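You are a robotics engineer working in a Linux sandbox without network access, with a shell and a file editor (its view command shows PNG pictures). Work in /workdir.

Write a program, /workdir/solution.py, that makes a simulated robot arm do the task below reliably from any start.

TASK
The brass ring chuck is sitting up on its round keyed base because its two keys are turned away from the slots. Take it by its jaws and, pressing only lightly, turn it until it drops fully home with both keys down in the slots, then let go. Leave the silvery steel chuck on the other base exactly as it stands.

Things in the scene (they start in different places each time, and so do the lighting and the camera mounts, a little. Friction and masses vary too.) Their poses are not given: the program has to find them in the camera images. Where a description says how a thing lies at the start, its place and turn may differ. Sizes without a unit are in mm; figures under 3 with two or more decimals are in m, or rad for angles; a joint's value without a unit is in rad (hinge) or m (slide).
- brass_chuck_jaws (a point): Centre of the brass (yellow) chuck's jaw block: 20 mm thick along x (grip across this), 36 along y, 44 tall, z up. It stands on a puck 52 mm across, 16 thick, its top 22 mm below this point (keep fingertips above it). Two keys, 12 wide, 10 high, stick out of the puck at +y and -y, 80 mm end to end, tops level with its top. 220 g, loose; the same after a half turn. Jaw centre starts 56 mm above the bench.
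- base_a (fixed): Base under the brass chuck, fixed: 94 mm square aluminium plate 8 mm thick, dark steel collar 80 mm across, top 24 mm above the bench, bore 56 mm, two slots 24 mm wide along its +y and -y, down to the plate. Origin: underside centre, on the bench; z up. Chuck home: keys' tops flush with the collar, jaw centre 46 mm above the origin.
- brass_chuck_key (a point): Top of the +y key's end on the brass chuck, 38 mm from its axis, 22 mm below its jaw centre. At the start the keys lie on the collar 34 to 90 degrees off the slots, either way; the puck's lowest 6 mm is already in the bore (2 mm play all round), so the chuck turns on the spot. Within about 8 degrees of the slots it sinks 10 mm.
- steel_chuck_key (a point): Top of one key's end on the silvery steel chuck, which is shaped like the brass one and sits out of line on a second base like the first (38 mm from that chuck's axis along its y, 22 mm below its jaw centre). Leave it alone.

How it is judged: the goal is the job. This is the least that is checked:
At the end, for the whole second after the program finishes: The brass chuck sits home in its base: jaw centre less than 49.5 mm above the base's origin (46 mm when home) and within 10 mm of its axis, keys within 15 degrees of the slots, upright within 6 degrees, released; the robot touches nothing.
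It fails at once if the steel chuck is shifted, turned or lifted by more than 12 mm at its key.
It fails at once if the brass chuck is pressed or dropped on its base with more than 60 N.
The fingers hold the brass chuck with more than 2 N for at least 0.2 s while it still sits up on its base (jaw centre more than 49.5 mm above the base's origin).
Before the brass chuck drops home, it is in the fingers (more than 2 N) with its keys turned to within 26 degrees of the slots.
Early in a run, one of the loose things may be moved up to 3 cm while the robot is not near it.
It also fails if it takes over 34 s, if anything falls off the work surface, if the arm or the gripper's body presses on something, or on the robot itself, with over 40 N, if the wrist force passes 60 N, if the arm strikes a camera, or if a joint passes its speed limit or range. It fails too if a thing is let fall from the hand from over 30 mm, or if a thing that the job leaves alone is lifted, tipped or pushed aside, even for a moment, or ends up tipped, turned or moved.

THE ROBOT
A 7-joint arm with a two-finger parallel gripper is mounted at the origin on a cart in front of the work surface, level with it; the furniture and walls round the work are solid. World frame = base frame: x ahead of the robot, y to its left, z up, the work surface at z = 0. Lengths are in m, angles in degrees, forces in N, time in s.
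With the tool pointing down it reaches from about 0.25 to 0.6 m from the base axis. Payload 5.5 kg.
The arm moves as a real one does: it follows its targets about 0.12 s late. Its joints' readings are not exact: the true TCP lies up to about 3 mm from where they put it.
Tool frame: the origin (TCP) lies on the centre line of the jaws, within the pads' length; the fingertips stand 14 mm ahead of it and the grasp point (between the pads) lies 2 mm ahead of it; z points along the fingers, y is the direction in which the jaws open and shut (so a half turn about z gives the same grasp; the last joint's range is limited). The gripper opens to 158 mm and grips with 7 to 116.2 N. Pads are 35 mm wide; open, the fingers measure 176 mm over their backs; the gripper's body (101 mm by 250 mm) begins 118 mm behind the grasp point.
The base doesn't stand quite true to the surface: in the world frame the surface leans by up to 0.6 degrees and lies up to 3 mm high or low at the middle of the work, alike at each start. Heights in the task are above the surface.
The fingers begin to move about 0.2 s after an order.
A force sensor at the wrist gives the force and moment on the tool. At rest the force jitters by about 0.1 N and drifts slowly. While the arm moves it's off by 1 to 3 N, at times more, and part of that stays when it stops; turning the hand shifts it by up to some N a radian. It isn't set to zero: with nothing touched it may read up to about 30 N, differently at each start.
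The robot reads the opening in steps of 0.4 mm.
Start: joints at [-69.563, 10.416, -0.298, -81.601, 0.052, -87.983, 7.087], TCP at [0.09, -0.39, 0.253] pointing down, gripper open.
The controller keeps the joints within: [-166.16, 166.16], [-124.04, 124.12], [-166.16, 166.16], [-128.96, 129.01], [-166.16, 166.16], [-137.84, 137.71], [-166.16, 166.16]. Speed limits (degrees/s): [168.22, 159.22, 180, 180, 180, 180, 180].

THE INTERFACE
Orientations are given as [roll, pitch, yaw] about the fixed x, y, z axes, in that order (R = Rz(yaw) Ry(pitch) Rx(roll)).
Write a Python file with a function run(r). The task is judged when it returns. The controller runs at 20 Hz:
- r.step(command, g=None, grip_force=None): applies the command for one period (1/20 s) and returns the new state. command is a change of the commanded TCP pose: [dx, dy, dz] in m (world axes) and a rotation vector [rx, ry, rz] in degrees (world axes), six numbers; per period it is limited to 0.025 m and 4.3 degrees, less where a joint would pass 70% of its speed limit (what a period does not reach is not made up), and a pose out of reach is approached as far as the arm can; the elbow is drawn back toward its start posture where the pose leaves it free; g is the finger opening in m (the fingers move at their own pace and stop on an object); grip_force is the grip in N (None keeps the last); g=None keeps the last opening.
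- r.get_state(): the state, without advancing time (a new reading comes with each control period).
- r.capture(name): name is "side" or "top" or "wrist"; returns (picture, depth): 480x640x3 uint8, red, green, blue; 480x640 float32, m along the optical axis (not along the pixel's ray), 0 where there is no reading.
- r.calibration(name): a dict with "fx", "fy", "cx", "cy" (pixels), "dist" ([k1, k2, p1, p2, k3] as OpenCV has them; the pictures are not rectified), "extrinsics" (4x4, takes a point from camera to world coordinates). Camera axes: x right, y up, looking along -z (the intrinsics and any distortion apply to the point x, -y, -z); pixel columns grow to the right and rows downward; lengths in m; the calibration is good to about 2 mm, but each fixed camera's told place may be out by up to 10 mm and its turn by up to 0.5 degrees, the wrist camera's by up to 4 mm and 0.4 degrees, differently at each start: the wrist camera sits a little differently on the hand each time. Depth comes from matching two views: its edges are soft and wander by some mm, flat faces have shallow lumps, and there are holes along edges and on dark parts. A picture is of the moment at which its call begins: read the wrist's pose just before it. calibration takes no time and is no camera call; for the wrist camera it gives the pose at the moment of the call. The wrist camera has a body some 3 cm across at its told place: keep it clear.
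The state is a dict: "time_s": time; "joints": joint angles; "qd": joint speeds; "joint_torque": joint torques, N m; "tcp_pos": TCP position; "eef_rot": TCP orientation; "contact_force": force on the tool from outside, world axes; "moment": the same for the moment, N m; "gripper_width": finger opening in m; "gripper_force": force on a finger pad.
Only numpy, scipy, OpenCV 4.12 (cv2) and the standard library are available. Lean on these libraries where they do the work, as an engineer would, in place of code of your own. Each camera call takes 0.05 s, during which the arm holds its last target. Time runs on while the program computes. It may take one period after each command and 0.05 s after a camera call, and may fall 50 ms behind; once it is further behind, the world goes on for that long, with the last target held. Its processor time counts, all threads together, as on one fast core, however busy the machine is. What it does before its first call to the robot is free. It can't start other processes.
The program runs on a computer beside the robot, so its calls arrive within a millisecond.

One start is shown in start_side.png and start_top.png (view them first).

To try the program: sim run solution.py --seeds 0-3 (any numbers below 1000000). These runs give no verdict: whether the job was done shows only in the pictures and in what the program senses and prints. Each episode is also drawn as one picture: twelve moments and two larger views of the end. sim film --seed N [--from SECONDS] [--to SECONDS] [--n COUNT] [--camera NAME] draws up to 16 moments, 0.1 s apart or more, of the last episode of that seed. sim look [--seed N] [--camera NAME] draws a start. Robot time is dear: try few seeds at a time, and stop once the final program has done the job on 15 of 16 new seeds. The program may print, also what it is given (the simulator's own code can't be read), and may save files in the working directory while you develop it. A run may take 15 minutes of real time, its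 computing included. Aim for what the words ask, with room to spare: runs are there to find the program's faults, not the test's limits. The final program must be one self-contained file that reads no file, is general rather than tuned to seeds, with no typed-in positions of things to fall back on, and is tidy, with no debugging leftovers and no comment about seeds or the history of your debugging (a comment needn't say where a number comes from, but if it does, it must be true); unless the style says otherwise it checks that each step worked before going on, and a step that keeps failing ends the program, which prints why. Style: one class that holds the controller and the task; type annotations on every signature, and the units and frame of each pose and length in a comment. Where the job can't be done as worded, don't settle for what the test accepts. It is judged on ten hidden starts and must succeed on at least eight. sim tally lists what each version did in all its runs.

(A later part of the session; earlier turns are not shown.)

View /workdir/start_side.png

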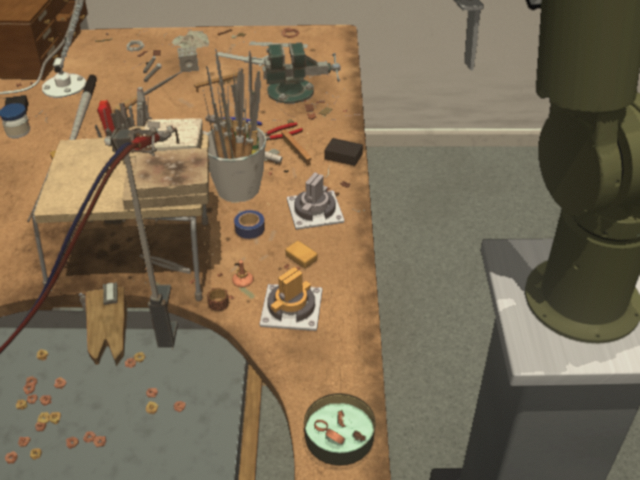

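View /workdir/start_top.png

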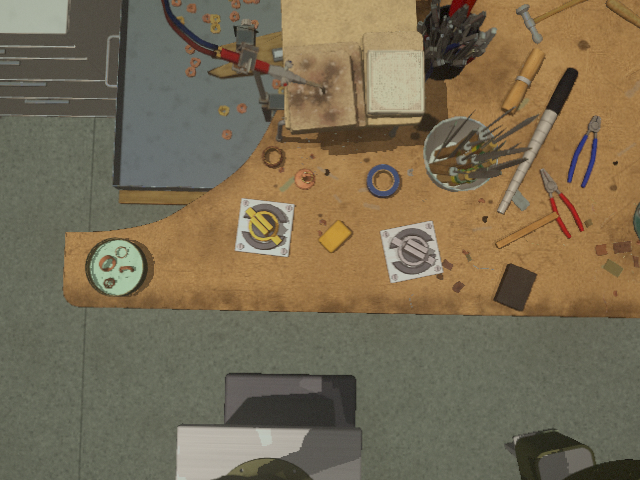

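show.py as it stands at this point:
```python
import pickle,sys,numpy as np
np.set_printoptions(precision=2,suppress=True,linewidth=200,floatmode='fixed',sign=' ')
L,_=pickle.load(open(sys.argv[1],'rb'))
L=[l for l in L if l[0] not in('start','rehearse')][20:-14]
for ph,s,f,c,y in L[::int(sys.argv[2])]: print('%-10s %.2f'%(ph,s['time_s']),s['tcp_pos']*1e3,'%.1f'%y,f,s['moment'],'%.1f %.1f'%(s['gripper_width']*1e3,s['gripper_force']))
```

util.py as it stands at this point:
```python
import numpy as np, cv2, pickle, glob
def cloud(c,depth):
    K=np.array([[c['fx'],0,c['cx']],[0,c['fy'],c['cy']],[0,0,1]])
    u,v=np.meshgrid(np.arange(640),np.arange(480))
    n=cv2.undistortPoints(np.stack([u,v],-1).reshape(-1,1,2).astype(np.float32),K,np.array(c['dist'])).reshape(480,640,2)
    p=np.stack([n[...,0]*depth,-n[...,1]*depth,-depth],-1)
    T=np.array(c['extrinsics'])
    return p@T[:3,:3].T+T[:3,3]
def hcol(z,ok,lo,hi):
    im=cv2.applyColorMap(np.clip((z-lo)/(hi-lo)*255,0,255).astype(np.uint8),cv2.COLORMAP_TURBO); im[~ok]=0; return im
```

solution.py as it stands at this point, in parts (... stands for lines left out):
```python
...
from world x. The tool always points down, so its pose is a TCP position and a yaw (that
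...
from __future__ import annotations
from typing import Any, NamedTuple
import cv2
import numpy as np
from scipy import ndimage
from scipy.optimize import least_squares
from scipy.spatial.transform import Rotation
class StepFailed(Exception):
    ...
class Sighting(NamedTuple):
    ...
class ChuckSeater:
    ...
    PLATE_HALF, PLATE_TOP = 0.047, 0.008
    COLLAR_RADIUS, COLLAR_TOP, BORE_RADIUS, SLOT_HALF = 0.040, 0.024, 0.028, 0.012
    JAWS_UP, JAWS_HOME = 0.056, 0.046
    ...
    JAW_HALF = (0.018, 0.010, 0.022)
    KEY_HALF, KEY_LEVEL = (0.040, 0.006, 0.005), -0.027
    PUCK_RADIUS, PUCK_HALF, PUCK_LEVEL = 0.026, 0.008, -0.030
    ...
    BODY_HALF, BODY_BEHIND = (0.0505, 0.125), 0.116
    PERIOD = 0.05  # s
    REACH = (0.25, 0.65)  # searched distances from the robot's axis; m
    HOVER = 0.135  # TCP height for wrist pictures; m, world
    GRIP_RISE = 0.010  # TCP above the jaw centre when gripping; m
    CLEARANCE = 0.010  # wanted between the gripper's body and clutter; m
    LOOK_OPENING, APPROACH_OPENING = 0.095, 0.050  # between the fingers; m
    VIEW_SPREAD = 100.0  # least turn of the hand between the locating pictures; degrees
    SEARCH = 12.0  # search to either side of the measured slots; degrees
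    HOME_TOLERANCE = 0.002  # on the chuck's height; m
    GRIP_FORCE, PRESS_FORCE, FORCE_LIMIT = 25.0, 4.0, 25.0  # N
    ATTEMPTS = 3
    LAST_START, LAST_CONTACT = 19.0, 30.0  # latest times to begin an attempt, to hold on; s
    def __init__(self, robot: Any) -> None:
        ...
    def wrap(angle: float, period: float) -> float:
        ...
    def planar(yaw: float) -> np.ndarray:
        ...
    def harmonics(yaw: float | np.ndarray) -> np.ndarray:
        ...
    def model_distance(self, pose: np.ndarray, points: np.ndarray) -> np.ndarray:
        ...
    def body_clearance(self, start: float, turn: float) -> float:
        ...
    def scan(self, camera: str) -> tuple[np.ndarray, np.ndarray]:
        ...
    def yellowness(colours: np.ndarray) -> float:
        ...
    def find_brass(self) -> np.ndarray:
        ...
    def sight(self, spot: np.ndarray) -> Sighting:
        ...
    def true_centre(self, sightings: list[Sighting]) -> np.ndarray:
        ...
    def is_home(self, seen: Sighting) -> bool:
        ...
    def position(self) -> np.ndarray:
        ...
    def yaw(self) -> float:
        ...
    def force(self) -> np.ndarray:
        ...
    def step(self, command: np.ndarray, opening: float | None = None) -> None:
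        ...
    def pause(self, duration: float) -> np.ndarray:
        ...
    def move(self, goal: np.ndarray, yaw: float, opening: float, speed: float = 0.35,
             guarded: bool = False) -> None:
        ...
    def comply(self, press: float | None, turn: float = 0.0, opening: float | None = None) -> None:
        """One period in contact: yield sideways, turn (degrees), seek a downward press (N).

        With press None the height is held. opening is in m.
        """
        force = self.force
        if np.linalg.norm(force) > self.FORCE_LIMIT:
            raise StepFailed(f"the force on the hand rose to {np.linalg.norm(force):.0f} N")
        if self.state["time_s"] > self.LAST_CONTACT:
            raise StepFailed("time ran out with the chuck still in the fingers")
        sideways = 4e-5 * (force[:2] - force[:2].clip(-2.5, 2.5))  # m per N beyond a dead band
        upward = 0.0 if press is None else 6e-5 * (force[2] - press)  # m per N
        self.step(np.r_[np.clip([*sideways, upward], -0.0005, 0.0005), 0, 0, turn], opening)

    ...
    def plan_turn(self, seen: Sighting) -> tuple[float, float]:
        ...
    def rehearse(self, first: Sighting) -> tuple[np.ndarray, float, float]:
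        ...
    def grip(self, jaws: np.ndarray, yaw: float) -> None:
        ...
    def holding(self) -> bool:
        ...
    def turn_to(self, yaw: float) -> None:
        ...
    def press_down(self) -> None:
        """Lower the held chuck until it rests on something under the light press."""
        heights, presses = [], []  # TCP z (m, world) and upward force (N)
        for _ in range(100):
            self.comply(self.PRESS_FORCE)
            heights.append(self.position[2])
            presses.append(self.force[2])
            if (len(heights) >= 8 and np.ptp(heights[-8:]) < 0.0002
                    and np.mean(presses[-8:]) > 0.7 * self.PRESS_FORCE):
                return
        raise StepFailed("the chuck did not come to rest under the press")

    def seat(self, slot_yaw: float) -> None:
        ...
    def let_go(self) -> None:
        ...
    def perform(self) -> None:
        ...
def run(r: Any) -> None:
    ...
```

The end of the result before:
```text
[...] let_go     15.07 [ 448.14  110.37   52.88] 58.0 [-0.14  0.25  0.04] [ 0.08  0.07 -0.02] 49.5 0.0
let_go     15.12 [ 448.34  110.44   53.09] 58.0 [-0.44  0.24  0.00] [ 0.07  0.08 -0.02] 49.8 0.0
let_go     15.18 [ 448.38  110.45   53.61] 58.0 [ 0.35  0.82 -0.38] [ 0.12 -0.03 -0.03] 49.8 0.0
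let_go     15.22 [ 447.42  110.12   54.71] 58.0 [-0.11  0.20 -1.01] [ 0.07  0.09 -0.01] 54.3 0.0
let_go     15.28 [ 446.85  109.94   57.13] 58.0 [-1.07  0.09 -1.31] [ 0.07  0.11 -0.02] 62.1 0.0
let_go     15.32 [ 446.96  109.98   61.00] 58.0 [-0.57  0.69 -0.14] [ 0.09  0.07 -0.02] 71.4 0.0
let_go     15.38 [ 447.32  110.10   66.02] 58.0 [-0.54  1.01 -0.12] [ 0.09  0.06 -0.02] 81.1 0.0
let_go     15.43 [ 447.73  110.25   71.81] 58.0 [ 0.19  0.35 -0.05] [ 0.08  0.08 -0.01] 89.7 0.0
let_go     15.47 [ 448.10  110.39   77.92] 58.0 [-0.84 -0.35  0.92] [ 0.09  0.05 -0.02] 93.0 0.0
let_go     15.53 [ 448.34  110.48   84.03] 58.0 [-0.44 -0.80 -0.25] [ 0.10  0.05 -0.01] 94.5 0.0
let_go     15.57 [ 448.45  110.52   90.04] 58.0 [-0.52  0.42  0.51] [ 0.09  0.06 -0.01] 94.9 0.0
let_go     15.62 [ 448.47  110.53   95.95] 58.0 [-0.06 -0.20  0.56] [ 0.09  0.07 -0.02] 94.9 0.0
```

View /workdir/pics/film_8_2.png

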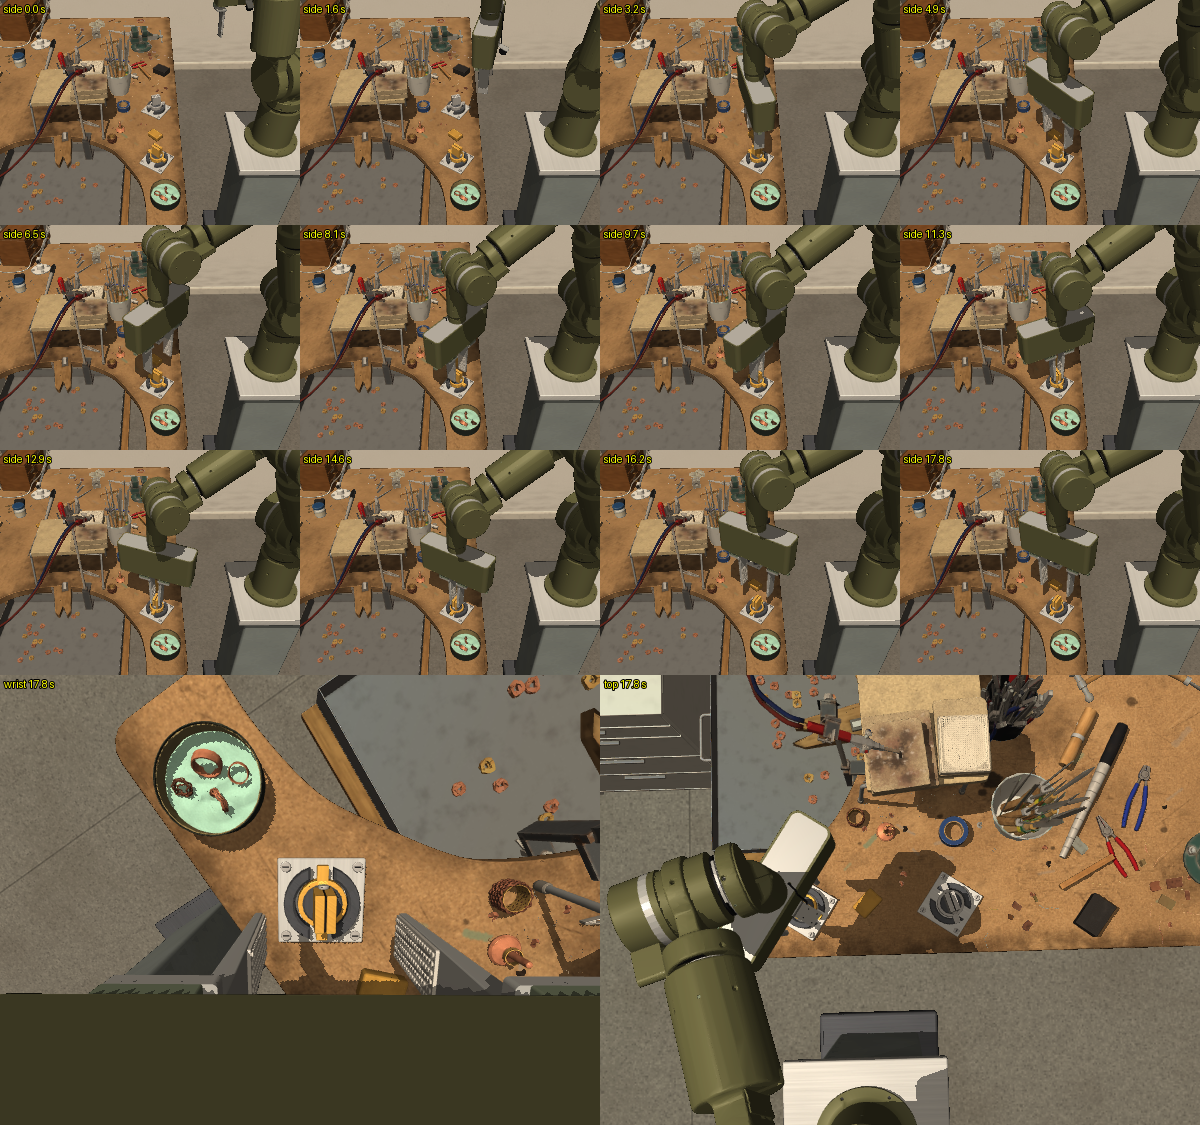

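```bash
cd /workdir; sed -i 's/6e-5 \* (force\[2\]/2.5e-5 * (force[2]/; s/for _ in range(100):/for _ in range(160):/' solution.py; cat solution.py tail.py > dev.py; for s in 7 20 37; do sim run dev.py --seeds $s; done
```

```text
seed 7: ran (19.49 s, 0.49 s of it while the program computed)
  peaks (forces smoothed over 0.04 s; joint_speed as a share of its limit): {'wrist_N': 5.84, 'joint_speed': 0.42}
  printed:
    sight t2.85 [ 473.1 -301.1   -3.5] [ 0.1 -0.5 55.9] slot 68.8 key 131.5 hand -32.3
    plan -48.5 -62.7 clear -0.023 other -0.023
    sight t5.17 [ 475.8 -302.7   -3.7] [ 0.3 -0.8 55.9] slot 69.0 key 131.6 hand -148.5
    sight t7.22 [ 473.5 -300.7   -3.5] [ 0.3 -0.5 56. ] slot 69.2 key 130.8 hand -48.6
    sight t17.98 [ 475.5 -301.5   -3.6] [ 0.2  0.1 45.9] slot 69.3 key 68.4 hand -111.0
    The brass chuck is home: jaw centre 45.9 mm above the base, keys -0.9 degrees off the slots.
    data/r_1799214752.444.pkl q7max 120 scans 5
seed 7 drawn, picture: /workdir/pics/film_9_7.png
1 run
seed 20: ran (19.39 s, 0.49 s of it while the program computed)
  peaks (forces smoothed over 0.04 s; joint_speed as a share of its limit): {'wrist_N': 5.76, 'joint_speed': 0.42}
  printed:
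    sight t2.85 [ 478.2 -279.7   -3.8] [ 0.3 -0.4 56.1] slot 93.0 key 161.1 hand -31.8
    plan -18.9 -68.1 clear -0.006 other -0.022
    sight t4.77 [ 480.7 -280.1   -3.9] [-0.3 -0.3 56.1] slot 92.9 key 160.9 hand -118.9
    sight t6.82 [ 478.  -280.4   -3.8] [ 0.3 -0.5 56. ] slot 92.2 key 160.2 hand -19.0
    sight t17.89 [ 479.8 -279.5   -3.9] [ 0.5  0.2 46.1] slot 92.6 key 93.1 hand -87.1
    The brass chuck is home: jaw centre 46.1 mm above the base, keys +0.5 degrees off the slots.
    data/r_1799214773.856.pkl q7max 94 scans 5
seed 20 drawn, picture: /workdir/pics/film_10_20.png
1 run
seed 37: stopped at 11.60 s: the arm or the gripper's body pressed on something with over 40 N (gripper body/arm wrist3 on brick_top_c0) (11.6 s, 0.3 s of it while the program computed)
  peaks (forces smoothed over 0.04 s; joint_speed as a share of its limit): {'wrist_N': 37.68, 'joint_speed': 0.42}
  printed:
    sight t3.25 [ 552.2 -127.2   -6.5] [-0.1 -0.3 55.9] slot 106.5 key 168.0 hand -11.9
    plan -12.0 -61.5 clear -0.047 other -0.047
    sight t5.38 [ 553.1 -127.3   -6.7] [ 0.3 -0.2 55.9] slot 107.4 key 167.4 hand -111.9
    sight t7.42 [ 551.8 -127.1   -6.5] [ 0.1 -0.2 55.8] slot 106.9 key 168.5 hand -12.0
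    Attempt failed: the force on the hand rose to 30 N.
seed 37 drawn, picture: /workdir/pics/film_11_37.png
1 run
```

View /workdir/pics/film_11_37.png

```bash
cd /workdir; ls data; python3 show.py data/r_1799214752.444.pkl 4 | tail -42; cat > hm.py <<'E'
from util import *
import sys
L,S=pickle.load(open('data/r_1799214752.444.pkl','rb'))
Ps=[s[2].reshape(-1,3) for s in S[:2]]
for f in sorted(glob.glob('data/h_*'))[1::2]:
    d=pickle.load(open(f,'rb')); Ps.append(np.vstack([cloud(v[0],v[2])[v[2]>0] for v in d['w']]))
d=pickle.load(open(sorted(glob.glob('data/g_*'))[0],'rb'))
for n in('top','side'): Ps.append(cloud(d[n][0],d[n][2])[d[n][2]>0])
ims=[]
for P in Ps:
    P=P[np.isfinite(P[:,0])]
    H=np.full((200,300),-1.);i=((.8-P[:,0])/.002).astype(int);j=((.15-P[:,1])/.002).astype(int);k=(i>=0)&(i<200)&(j>=0)&(j<300)
    np.maximum.at(H,(i[k],j[k]),P[k,2]);im=hcol(H,H>-1,0.05,.27)
    im=cv2.resize(im,None,fx=2,fy=2,interpolation=0)
    for x in(.5,.6,.7): cv2.line(im,(0,int(800-x*1e3)),(600,int(800-x*1e3)),(90,90,90))
    for p in [(.552,-.127),(.474,-.301)]: cv2.circle(im,(int(150-p[1]*1e3),int(800-p[0]*1e3)),135,(255,255,255),1)
    ims.append(im)
bar=hcol(np.tile(np.linspace(.05,.27,1800),(30,1)),np.ones((30,1800),bool),.05,.27)
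for z in range(60,270,20): cv2.putText(bar,str(z),(int((z-50)/220*1800)-15,20),0,.6,(255,255,255),2)
cv2.imwrite('m.png',np.vstack([np.hstack(ims[:3]),np.hstack(ims[3:]),bar]))
E
python3 hm.py
```

View /workdir/m.png

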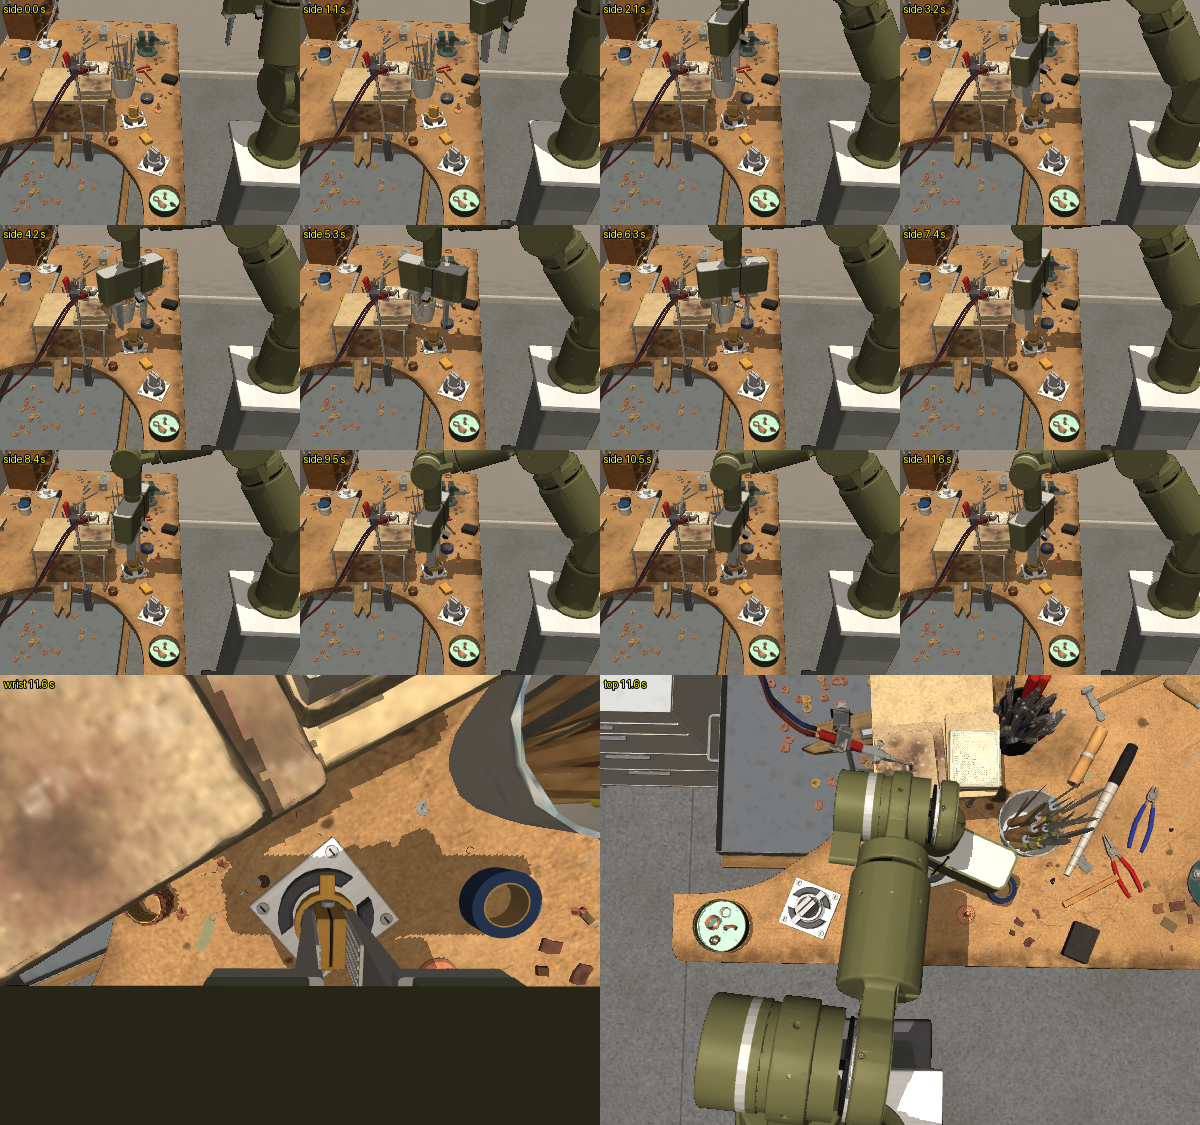

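```text
g_1799188427.169.pkl
g_1799188427.419.pkl
g_1799188427.545.pkl
h_1799188588.664.pkl
h_1799188588.987.pkl
h_1799188589.360.pkl
h_1799188600.063.pkl
r_1799214494.404.pkl
r_1799214752.444.pkl
r_1799214773.856.pkl
grip       9.03 [ 473.72 -302.09   62.14] -48.5 [-0.07  0.56  0.07] [-0.08 -0.05 -0.04] 49.8 0.0
grip       9.23 [ 474.00 -302.23   62.15] -48.5 [-0.10  0.61 -0.31] [-0.10 -0.03 -0.06] 49.8 0.0
grip       9.43 [ 474.27 -302.36   62.21] -48.5 [-0.54 -0.22 -0.15] [-0.08 -0.04 -0.04] 49.8 0.0
grip       9.63 [ 474.41 -302.43   62.26] -48.5 [-0.32  0.03  0.29] [-0.09 -0.02 -0.05] 45.0 0.0
grip       9.83 [ 474.49 -302.46   62.27] -48.5 [-0.43 -0.10  0.08] [-0.10 -0.02 -0.05] 32.0 0.0
grip       10.03 [ 474.53 -302.50   62.27] -48.5 [-0.63  0.11 -0.01] [-0.07  0.02 -0.05] 20.1 24.9
grip       10.23 [ 474.51 -302.49   62.27] -48.5 [ 0.15 -0.32 -0.32] [-0.17 -0.13 -0.07] 20.1 24.9
press_down 10.43 [ 474.43 -302.43   62.26] -48.5 [ 0.29 -0.39  0.51] [-0.15 -0.14 -0.04] 20.1 24.9
press_down 10.63 [ 474.42 -302.43   62.23] -48.5 [ 0.25 -0.13  5.09] [-0.00 -0.25 -0.06] 20.1 24.9
turn_to    10.83 [ 474.42 -302.44   62.24] -48.5 [-0.03  0.34  4.86] [ 0.01 -0.10 -0.01] 20.1 24.9
turn_to    11.03 [ 474.40 -302.63   62.23] -50.9 [ 0.48 -0.17  4.41] [-0.06 -0.04 -0.00] 20.1 24.9
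turn_to    11.23 [ 474.38 -302.62   62.21] -56.3 [-0.64 -0.18  5.24] [-0.10 -0.06 -0.00] 20.1 24.9
turn_to    11.43 [ 474.41 -302.48   62.20] -62.2 [-0.16 -0.89  3.70] [-0.11 -0.09 -0.02] 20.1 24.9
turn_to    11.63 [ 474.43 -302.44   62.19] -68.1 [ 0.02 -0.30  4.34] [-0.09 -0.11 -0.00] 20.1 24.9
turn_to    11.83 [ 474.43 -302.44   62.17] -74.1 [ 0.34 -0.62  2.89] [-0.12 -0.13  0.01] 20.1 24.9
turn_to    12.03 [ 474.49 -302.47   62.16] -80.0 [ 0.12 -0.14  3.53] [-0.15 -0.17 -0.00] 20.1 24.9
turn_to    12.23 [ 474.53 -302.49   62.14] -86.0 [ 0.90 -0.16  3.74] [-0.21 -0.22  0.01] 20.1 24.9
turn_to    12.43 [ 474.55 -302.49   62.11] -92.0 [ 0.00 -0.64  3.52] [-0.22 -0.22 -0.00] 20.1 24.9
turn_to    12.63 [ 474.41 -302.35   61.89] -97.9 [ 0.78 -0.08 -1.04] [-0.21 -0.15 -0.00] 20.1 24.9
turn_to    12.83 [ 473.93 -301.99   61.12] -103.9 [ 0.07 -0.31 -2.18] [-0.18 -0.04 -0.01] 20.1 24.9
turn_to    13.03 [ 473.55 -301.78   60.45] -109.0 [ 0.04 -0.31 -2.21] [-0.16 -0.04 -0.01] 20.1 24.9
press_down 13.23 [ 474.68 -301.70   60.10] -110.9 [ 0.20 -0.42 -2.23] [-0.16 -0.10 -0.02] 20.1 24.9
press_down 13.43 [ 474.53 -302.09   59.67] -111.0 [ 0.20 -1.12 -2.19] [-0.18 -0.05 -0.01] 20.1 24.9
press_down 13.63 [ 474.39 -302.38   59.31] -111.0 [ 0.15 -0.78 -1.95] [-0.16 -0.05  0.00] 20.1 24.9
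press_down 13.83 [ 474.34 -302.38   58.67] -111.0 [ 0.19 -0.72 -2.04] [-0.16 -0.04  0.00] 20.1 24.9
press_down 14.03 [ 474.32 -302.39   58.06] -111.0 [ 0.31 -0.64 -2.42] [-0.17 -0.04 -0.01] 20.1 24.9
press_down 14.23 [ 474.32 -302.39   57.43] -111.0 [ 0.04 -0.86 -2.29] [-0.16 -0.04 -0.02] 20.1 24.9
press_down 14.43 [ 474.32 -302.40   56.80] -111.0 [-0.09 -0.93 -2.26] [-0.16 -0.03 -0.03] 20.1 24.9
press_down 14.63 [ 474.32 -302.40   56.18] -111.0 [-0.07 -0.87 -2.46] [-0.17 -0.04 -0.00] 20.1 24.9
press_down 14.83 [ 474.31 -302.40   55.54] -111.0 [ 0.01 -0.87 -2.57] [-0.17 -0.04 -0.00] 20.1 24.9
press_down 15.03 [ 474.31 -302.40   54.90] -111.0 [-0.02 -0.87 -2.38] [-0.16 -0.04 -0.02] 20.1 24.9
press_down 15.23 [ 474.32 -302.40   54.28] -111.0 [ 0.13 -0.82 -2.38] [-0.17 -0.05 -0.01] 20.1 24.9
press_down 15.43 [ 474.32 -302.40   53.66] -111.0 [ 0.04 -0.69 -2.40] [-0.16 -0.03  0.00] 20.1 24.9
press_down 15.63 [ 474.32 -302.40   53.03] -111.0 [-0.07 -0.91 -2.24] [-0.17 -0.06 -0.01] 20.1 24.9
press_down 15.83 [ 474.32 -302.40   52.40] -111.0 [ 0.23 -0.67 -2.30] [-0.15 -0.04 -0.00] 20.1 24.9
press_down 16.03 [ 474.44 -302.54   52.20] -111.0 [-0.80  0.86  5.68] [ 0.09  0.16 -0.02] 20.1 24.9
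press_down 16.23 [ 474.45 -302.56   52.20] -111.0 [-0.65  0.40  4.98] [ 0.01  0.14 -0.02] 20.1 24.9
let_go     16.43 [ 474.45 -302.56   52.20] -111.0 [-0.84  0.48  6.01] [ 0.03  0.11 -0.02] 20.1 24.9
let_go     16.63 [ 474.28 -302.38   51.74] -111.0 [-0.13 -0.70  0.34] [-0.16 -0.04 -0.01] 46.9 0.0
let_go     16.83 [ 474.34 -302.36   52.45] -111.0 [ 0.99 -0.75 -0.16] [-0.19 -0.12  0.01] 49.8 0.0
let_go     17.03 [ 473.69 -301.98   65.19] -111.0 [ 0.29 -0.12 -0.52] [-0.16 -0.07  0.01] 81.1 0.0
let_go     17.23 [ 474.58 -302.58   89.63] -111.0 [ 0.46 -1.02  0.99] [-0.17 -0.07 -0.02] 94.9 0.0
```

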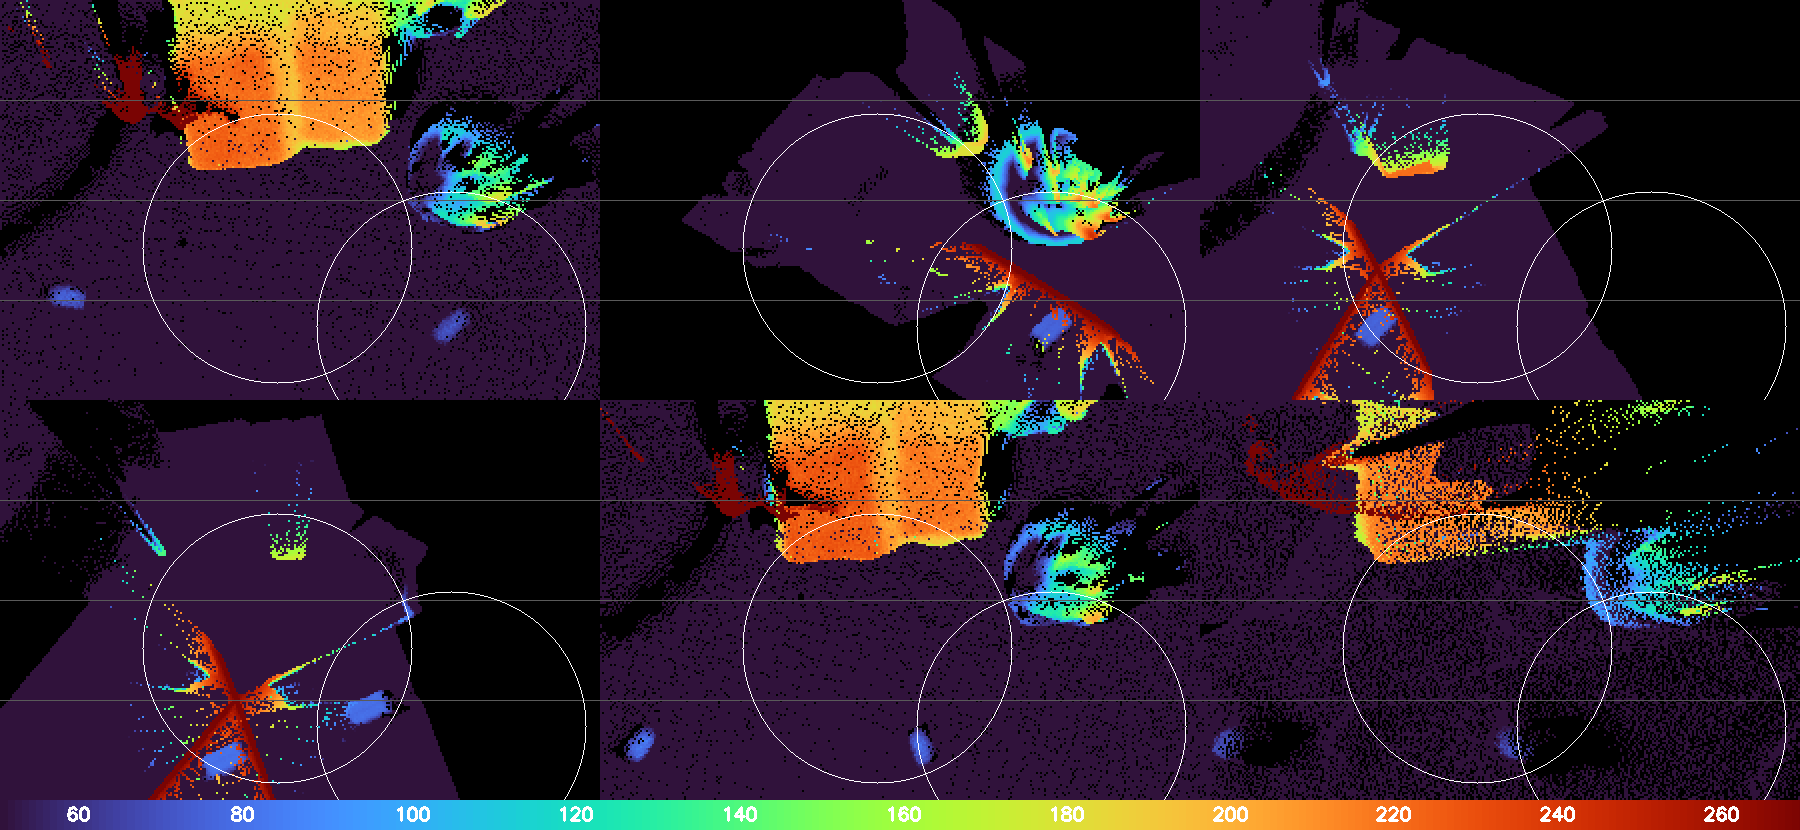

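```bash
cd /workdir; cat > kin.py <<'E'
from util import *
from scipy.spatial.transform import Rotation as R
from scipy.optimize import least_squares
import itertools
np.set_printoptions(precision=3,suppress=True,linewidth=200)
def fk(q,d,sg):
    q=np.atleast_2d(q)*sg; M=R.identity(len(q)); p=np.zeros((len(q),3))
    for i,a in enumerate('zyzyzyz'):
        M=M*R.from_euler(a,q[:,i],degrees=True)
        if i%2==0: p=p+M.apply([0,0,d[i//2]])
    return p,M
if __name__=='__main__':
  logs=[pickle.load(open(f,'rb'))['log'] for f in sorted(glob.glob('data/h_*'))]
  logs+=[[l[1] for l in pickle.load(open(f,'rb'))[0] if l[0] in('start','rehearse')] for f in sorted(glob.glob('data/r_*'))]
  S=sum(logs,[])[::5]; q=np.array([s['joints'] for s in S]); p=np.array([s['tcp_pos'] for s in S])
  for a,b in itertools.product((1,-1),repeat=2):
    sg=np.array([1,1,1,a,1,b,1]); f=least_squares(lambda d:(fk(q,d,sg)[0]-p).ravel(),[.3,.4,.4,.3]); print(sg,f.x,np.abs(f.fun).max(),(fk(q,f.x,sg)[1][0].inv()*R.from_euler('xyz',S[0]['eef_rot'],degrees=True)).as_rotvec(degrees=True))
  for L in logs:
    M=R.from_euler('xyz',[s['eef_rot'] for s in L],degrees=True).as_matrix(); F=np.array([s['contact_force'] for s in L])
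    A=np.concatenate([np.broadcast_to(np.eye(3),M.shape),M],2).reshape(-1,6); x=np.linalg.lstsq(A,F.ravel(),rcond=.02)[0]; print('bias',x,(A@x-F.ravel()).reshape(-1,3).std(0))
  ims=[]
  d=pickle.load(open(sorted(glob.glob('data/g_*'))[0],'rb')); s=d['state']; M=R.from_euler('xyz',s['eef_rot'],degrees=True).as_matrix()
  for ax in ((0,2),(1,2),(1,0)):
    im=np.zeros((700,640,3),np.uint8)
    for v in range(-300,151,50): cv2.line(im,(320+2*v,0),(320+2*v,700),(60,60,60)); cv2.line(im,(0,(640 if ax[1]==2 else 340)+2*v),(640,(640 if ax[1]==2 else 340)+2*v),(60,60,60))
    for n,c in (('wrist',(0,255,0)),('top',(0,0,255)),('side',(255,200,0))):
        P=(cloud(d[n][0],d[n][2])[d[n][2]>0]-s['tcp_pos'])@M; P=P[(abs(P[:,0])<.15)&(abs(P[:,1])<.15)&(P[:,2]<.025)&(P[:,2]>-.315)]
        im[((640 if ax[1]==2 else 340)+P[:,ax[1]]*2000).astype(int),(320+P[:,ax[0]]*2000).astype(int)]=c
    ims.append(im)
  cv2.imwrite('m.png',np.hstack(ims))
E
python3 kin.py; sim film --seed 37 --from 2.4 --to 11.6 --n 4 --camera side
```

View /workdir/m.png

```text
[1 1 1 1 1 1 1] [-0.966  1.909 -0.286  0.685] 0.16209934920260766 [-32.169   4.175 177.053]
[ 1  1  1  1  1 -1  1] [-0.497  0.926 -0.207 -0.104] 0.17885485713300842 [-176.613   21.965  -26.18 ]
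[ 1  1  1 -1  1  1  1] [-0.192  0.476  0.326 -0.015] 0.07152628325613225 [178.514 -22.196   6.325]
[ 1  1  1 -1  1 -1  1] [1.106 0.476 0.321 1.313] 0.07509547706283687 [  -0.    0. -180.]
bias [ 1.268 -1.271  0.053 -0.881 -1.399 -0.053] [0.546 0.433 0.585]
bias [-2.881  1.866 -0.967  1.514  3.825  0.965] [0.664 0.591 0.667]
bias [-2.269 -1.181 -3.94   1.508 -1.697  3.94 ] [0.568 0.701 0.657]
bias [-4.939  2.692  0.46  -4.027 -3.03  -0.461] [0.628 0.549 0.59 ]
bias [-2.299 -1.234 -3.947  1.628 -1.604  3.948] [0.737 0.817 0.87 ]
bias [-1.16  -6.333  0.275 -0.484 -2.739 -0.264] [0.866 0.49  0.773]
bias [ 7.473 -7.347  0.688 -6.241  0.052 -0.668] [0.877 0.52  0.921]
picture: /workdir/pics/part_0_37.png
```

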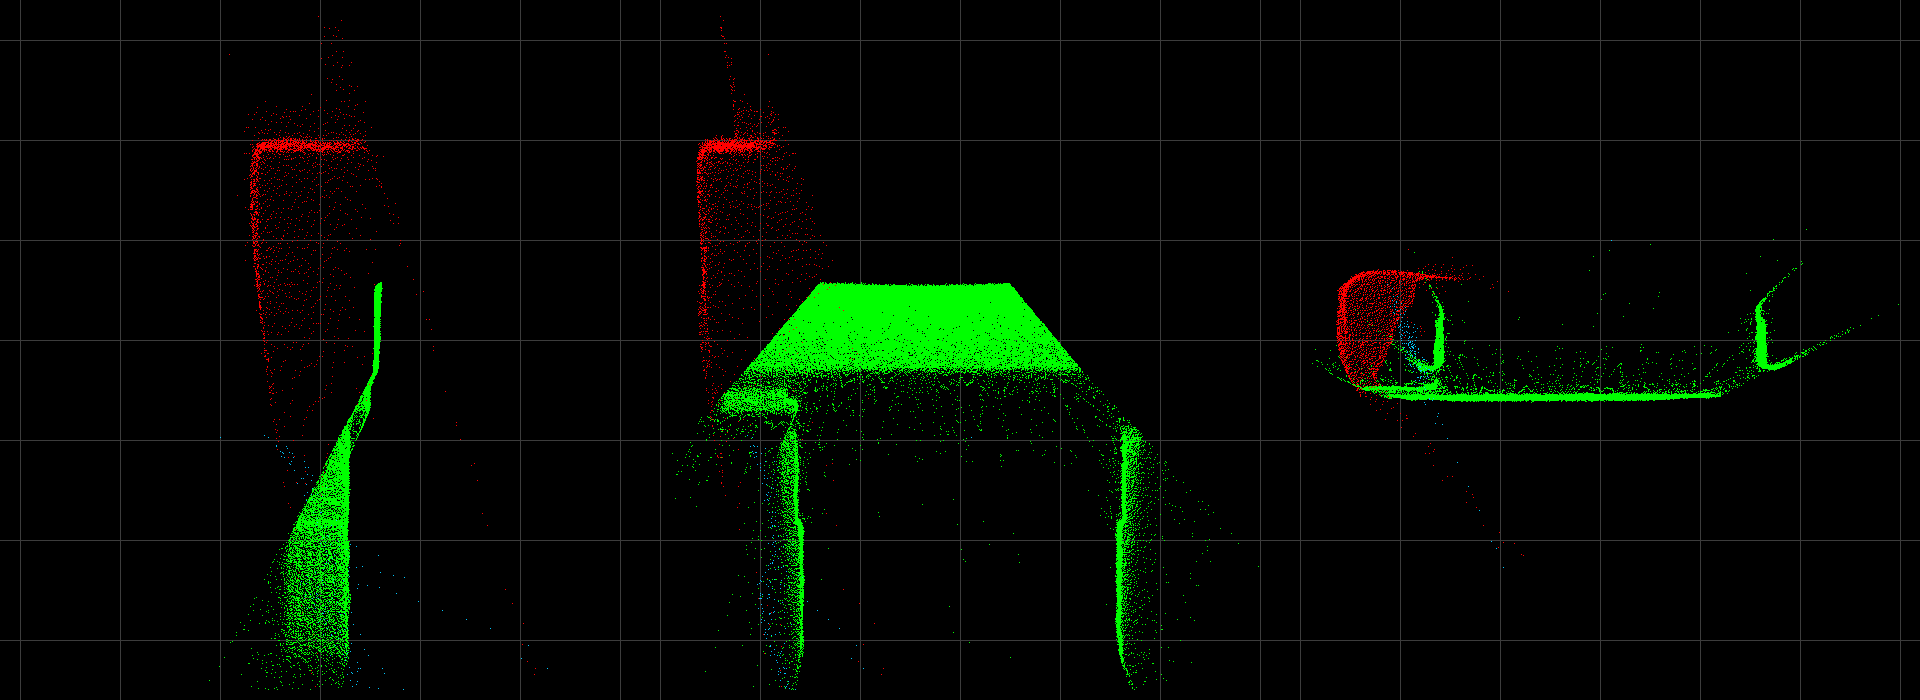

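```bash
cd /workdir; cat > kin.py <<'E'
from util import *
from scipy.spatial.transform import Rotation as R
np.set_printoptions(precision=3,suppress=True,linewidth=200)
sg=np.array([1,1,1,-1,1,-1,1])
def frames(q):
    q=np.atleast_2d(q)*sg; M=R.identity(len(q)); o=[]
    for i,a in enumerate('zyzyzyz'):
        M=M*R.from_euler(a,q[:,i],degrees=True); o.append(M.as_matrix())
    return np.concatenate(o,2),M*R.from_euler('z',180,degrees=True)
logs=[pickle.load(open(f,'rb'))['log'] for f in sorted(glob.glob('data/h_*'))]
logs+=[[l[1] for l in pickle.load(open(f,'rb'))[0]] for f in sorted(glob.glob('data/r_*'))[:6]]
S=sum(logs,[]); q=np.array([s['joints'] for s in S]); p=np.array([s['tcp_pos'] for s in S])
A=frames(q)[0].reshape(-1,21); D=np.linalg.lstsq(A,p.ravel(),rcond=1e-8)[0]
def fk(q):
    A,M=frames(q); return A@D,M
def rot(y,l): return R.from_euler('xyz',[180,-l,y],degrees=True)
def follow(q,a,b,n=40):
    out=[]
    for w in np.linspace(0,1,n):
        t=np.array(a)*(1-w)+np.array(b)*w
        for k in range(3):
            P,M=fk(np.vstack([q,q+np.eye(7)*.01])); J=np.c_[(P[1:]-P[0]),(M[1:]*M[0].inv()).as_rotvec()].T/.01
            e=np.r_[t[:3]-P[0],(rot(*t[3:])*M[0].inv()).as_rotvec()]; Ji=np.linalg.pinv(J)
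            q=q+Ji@e+(k==0)*.02*(np.eye(7)-Ji@J)@(S[0]['joints']-q)
        out.append(q)
    return np.array(out)
if __name__=='__main__':
  print(D.reshape(7,3),abs(A@D-p.ravel()).max())
  np.set_printoptions(precision=0)
  for x,y in((.552,-.127),(.52,-.05),(.474,-.3)):
    az=np.degrees(np.arctan2(y,x))
    q0=follow(S[0]['joints'],[.09,-.39,.253,-77,0],[x,y,.175,az,0])[-1]
    for l in (15,25,35):
      for dy in(-50,0,50):
        a=follow(q0,[x,y,.175,az,0],[x,y,.175,az+dy,l],20);b=follow(a[-1],[x,y,.175,az+dy,l],[x,y,.055,az+dy,l],12);print(x,y,l,dy,a[-1],b[-1])
E
python3 kin.py
```

```text
[[-0.     0.045  0.312]
 [ 0.     0.045  0.194]
 [ 0.    -0.04   0.194]
 [ 0.    -0.04   0.164]
 [-0.    -0.03   0.164]
 [-0.    -0.03   0.215]
 [ 0.    -0.     0.215]] 1.0547118733938987e-15
0.552 -0.127 15 -50 [-11.  23.  19. -83. -23. -71.  76.] [ -8.  31.  14. -94. -26. -53.  82.]
0.552 -0.127 15 0 [-27.  15.  26. -93. -11. -59.  15.] [ -23.   23.   22. -105.  -17.  -40.   20.]
0.552 -0.127 15 50 [-44.  20.  39. -84.  -2. -69. -45.] [-42.  28.  35. -96.  -5. -51. -45.]
0.552 -0.127 25 -50 [ -3.  20.  17. -94. -34. -64.  90.] [   0.   29.   11. -105.  -42.  -47.  102.]
0.552 -0.127 25 0 [ -25.    7.   23. -108.  -10.  -41.   16.] [ -18.   19.   15. -120.  -25.  -19.   29.]
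0.552 -0.127 25 50 [-51.  17.  36. -91.  12. -61. -59.] [ -49.   26.   34. -101.   10.  -43.  -63.]
0.552 -0.127 35 -50 [   4.   19.   16. -104.  -47.  -61.  107.] [   6.   30.   11. -113.  -60.  -48.  125.]
0.552 -0.127 35 0 [ -23.    1.   19. -124.  -16.  -22.   23.] [  14.   29.  -25. -127.  -39.   11.   49.]
0.552 -0.127 35 50 [-58.  17.  33. -96.  27. -57. -77.] [ -57.   27.   33. -104.   27.  -40.  -85.]
0.52 -0.05 15 -50 [ -9.  16.  26. -94. -23. -68.  79.] [  -5.   24.   21. -106.  -30.  -50.   88.]
0.52 -0.05 15 0 [ -24.    8.   30. -102.   -8.  -57.   14.] [ -20.   17.   26. -115.  -17.  -36.   23.]
0.52 -0.05 15 50 [-40.  14.  38. -93.   3. -66. -48.] [ -37.   22.   35. -105.   -2.  -47.  -48.]
0.52 -0.05 25 -50 [  -3.   12.   27. -105.  -34.  -63.   94.] [   0.   22.   22. -116.  -47.  -47.  111.]
0.52 -0.05 25 0 [ -23.   -1.   27. -116.   -6.  -40.   14.] [ -16.   12.   20. -130.  -31.  -16.   37.]
0.52 -0.05 25 50 [-45.  11.  33. -98.  17. -60. -65.] [ -43.   21.   32. -108.   15.  -41.  -69.]
0.52 -0.05 35 -50 [   1.   12.   30. -115.  -48.  -62.  112.] [   4.   24.   26. -125.  -65.  -51.  134.]
0.52 -0.05 35 0 [ -22.   -7.   26. -131.   -8.  -21.   18.] [ -95.  -20.  124. -151.   28.   12.   12.]
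0.52 -0.05 35 50 [ -50.   12.   28. -102.   32.  -58.  -83.] [ -50.   23.   29. -110.   34.  -40.  -93.]
0.474 -0.3 15 -50 [-23.  24.   8. -81. -18. -70.  73.] [-20.  32.   5. -92. -21. -52.  78.]
0.474 -0.3 15 0 [-39.  16.  17. -91.  -8. -59.  12.] [ -36.   24.   13. -103.  -12.  -39.   16.]
0.474 -0.3 15 50 [-57.  21.  29. -82.   1. -69. -48.] [-55.  28.  26. -94.  -1. -51. -50.]
0.474 -0.3 25 -50 [-14.  22.   5. -92. -30. -62.  87.] [ -11.   31.    1. -102.  -36.  -44.   97.]
0.474 -0.3 25 0 [ -36.    8.   13. -107.   -8.  -41.   14.] [ -31.   20.    7. -118.  -17.  -19.   23.]
0.474 -0.3 25 50 [-64.  17.  26. -89.  15. -62. -62.] [-62.  26.  25. -99.  15. -44. -68.]
0.474 -0.3 35 -50 [  -5.   21.    3. -102.  -43.  -59.  104.] [  -3.   33.   -2. -110.  -54.  -43.  121.]
0.474 -0.3 35 0 [ -32.    3.    9. -122.  -15.  -22.   22.] [  -7.   27.  -21. -127.  -29.    8.   39.]
0.474 -0.3 35 50 [-71.  17.  24. -94.  30. -58. -79.] [ -71.   28.   25. -103.   32.  -42.  -90.]
```

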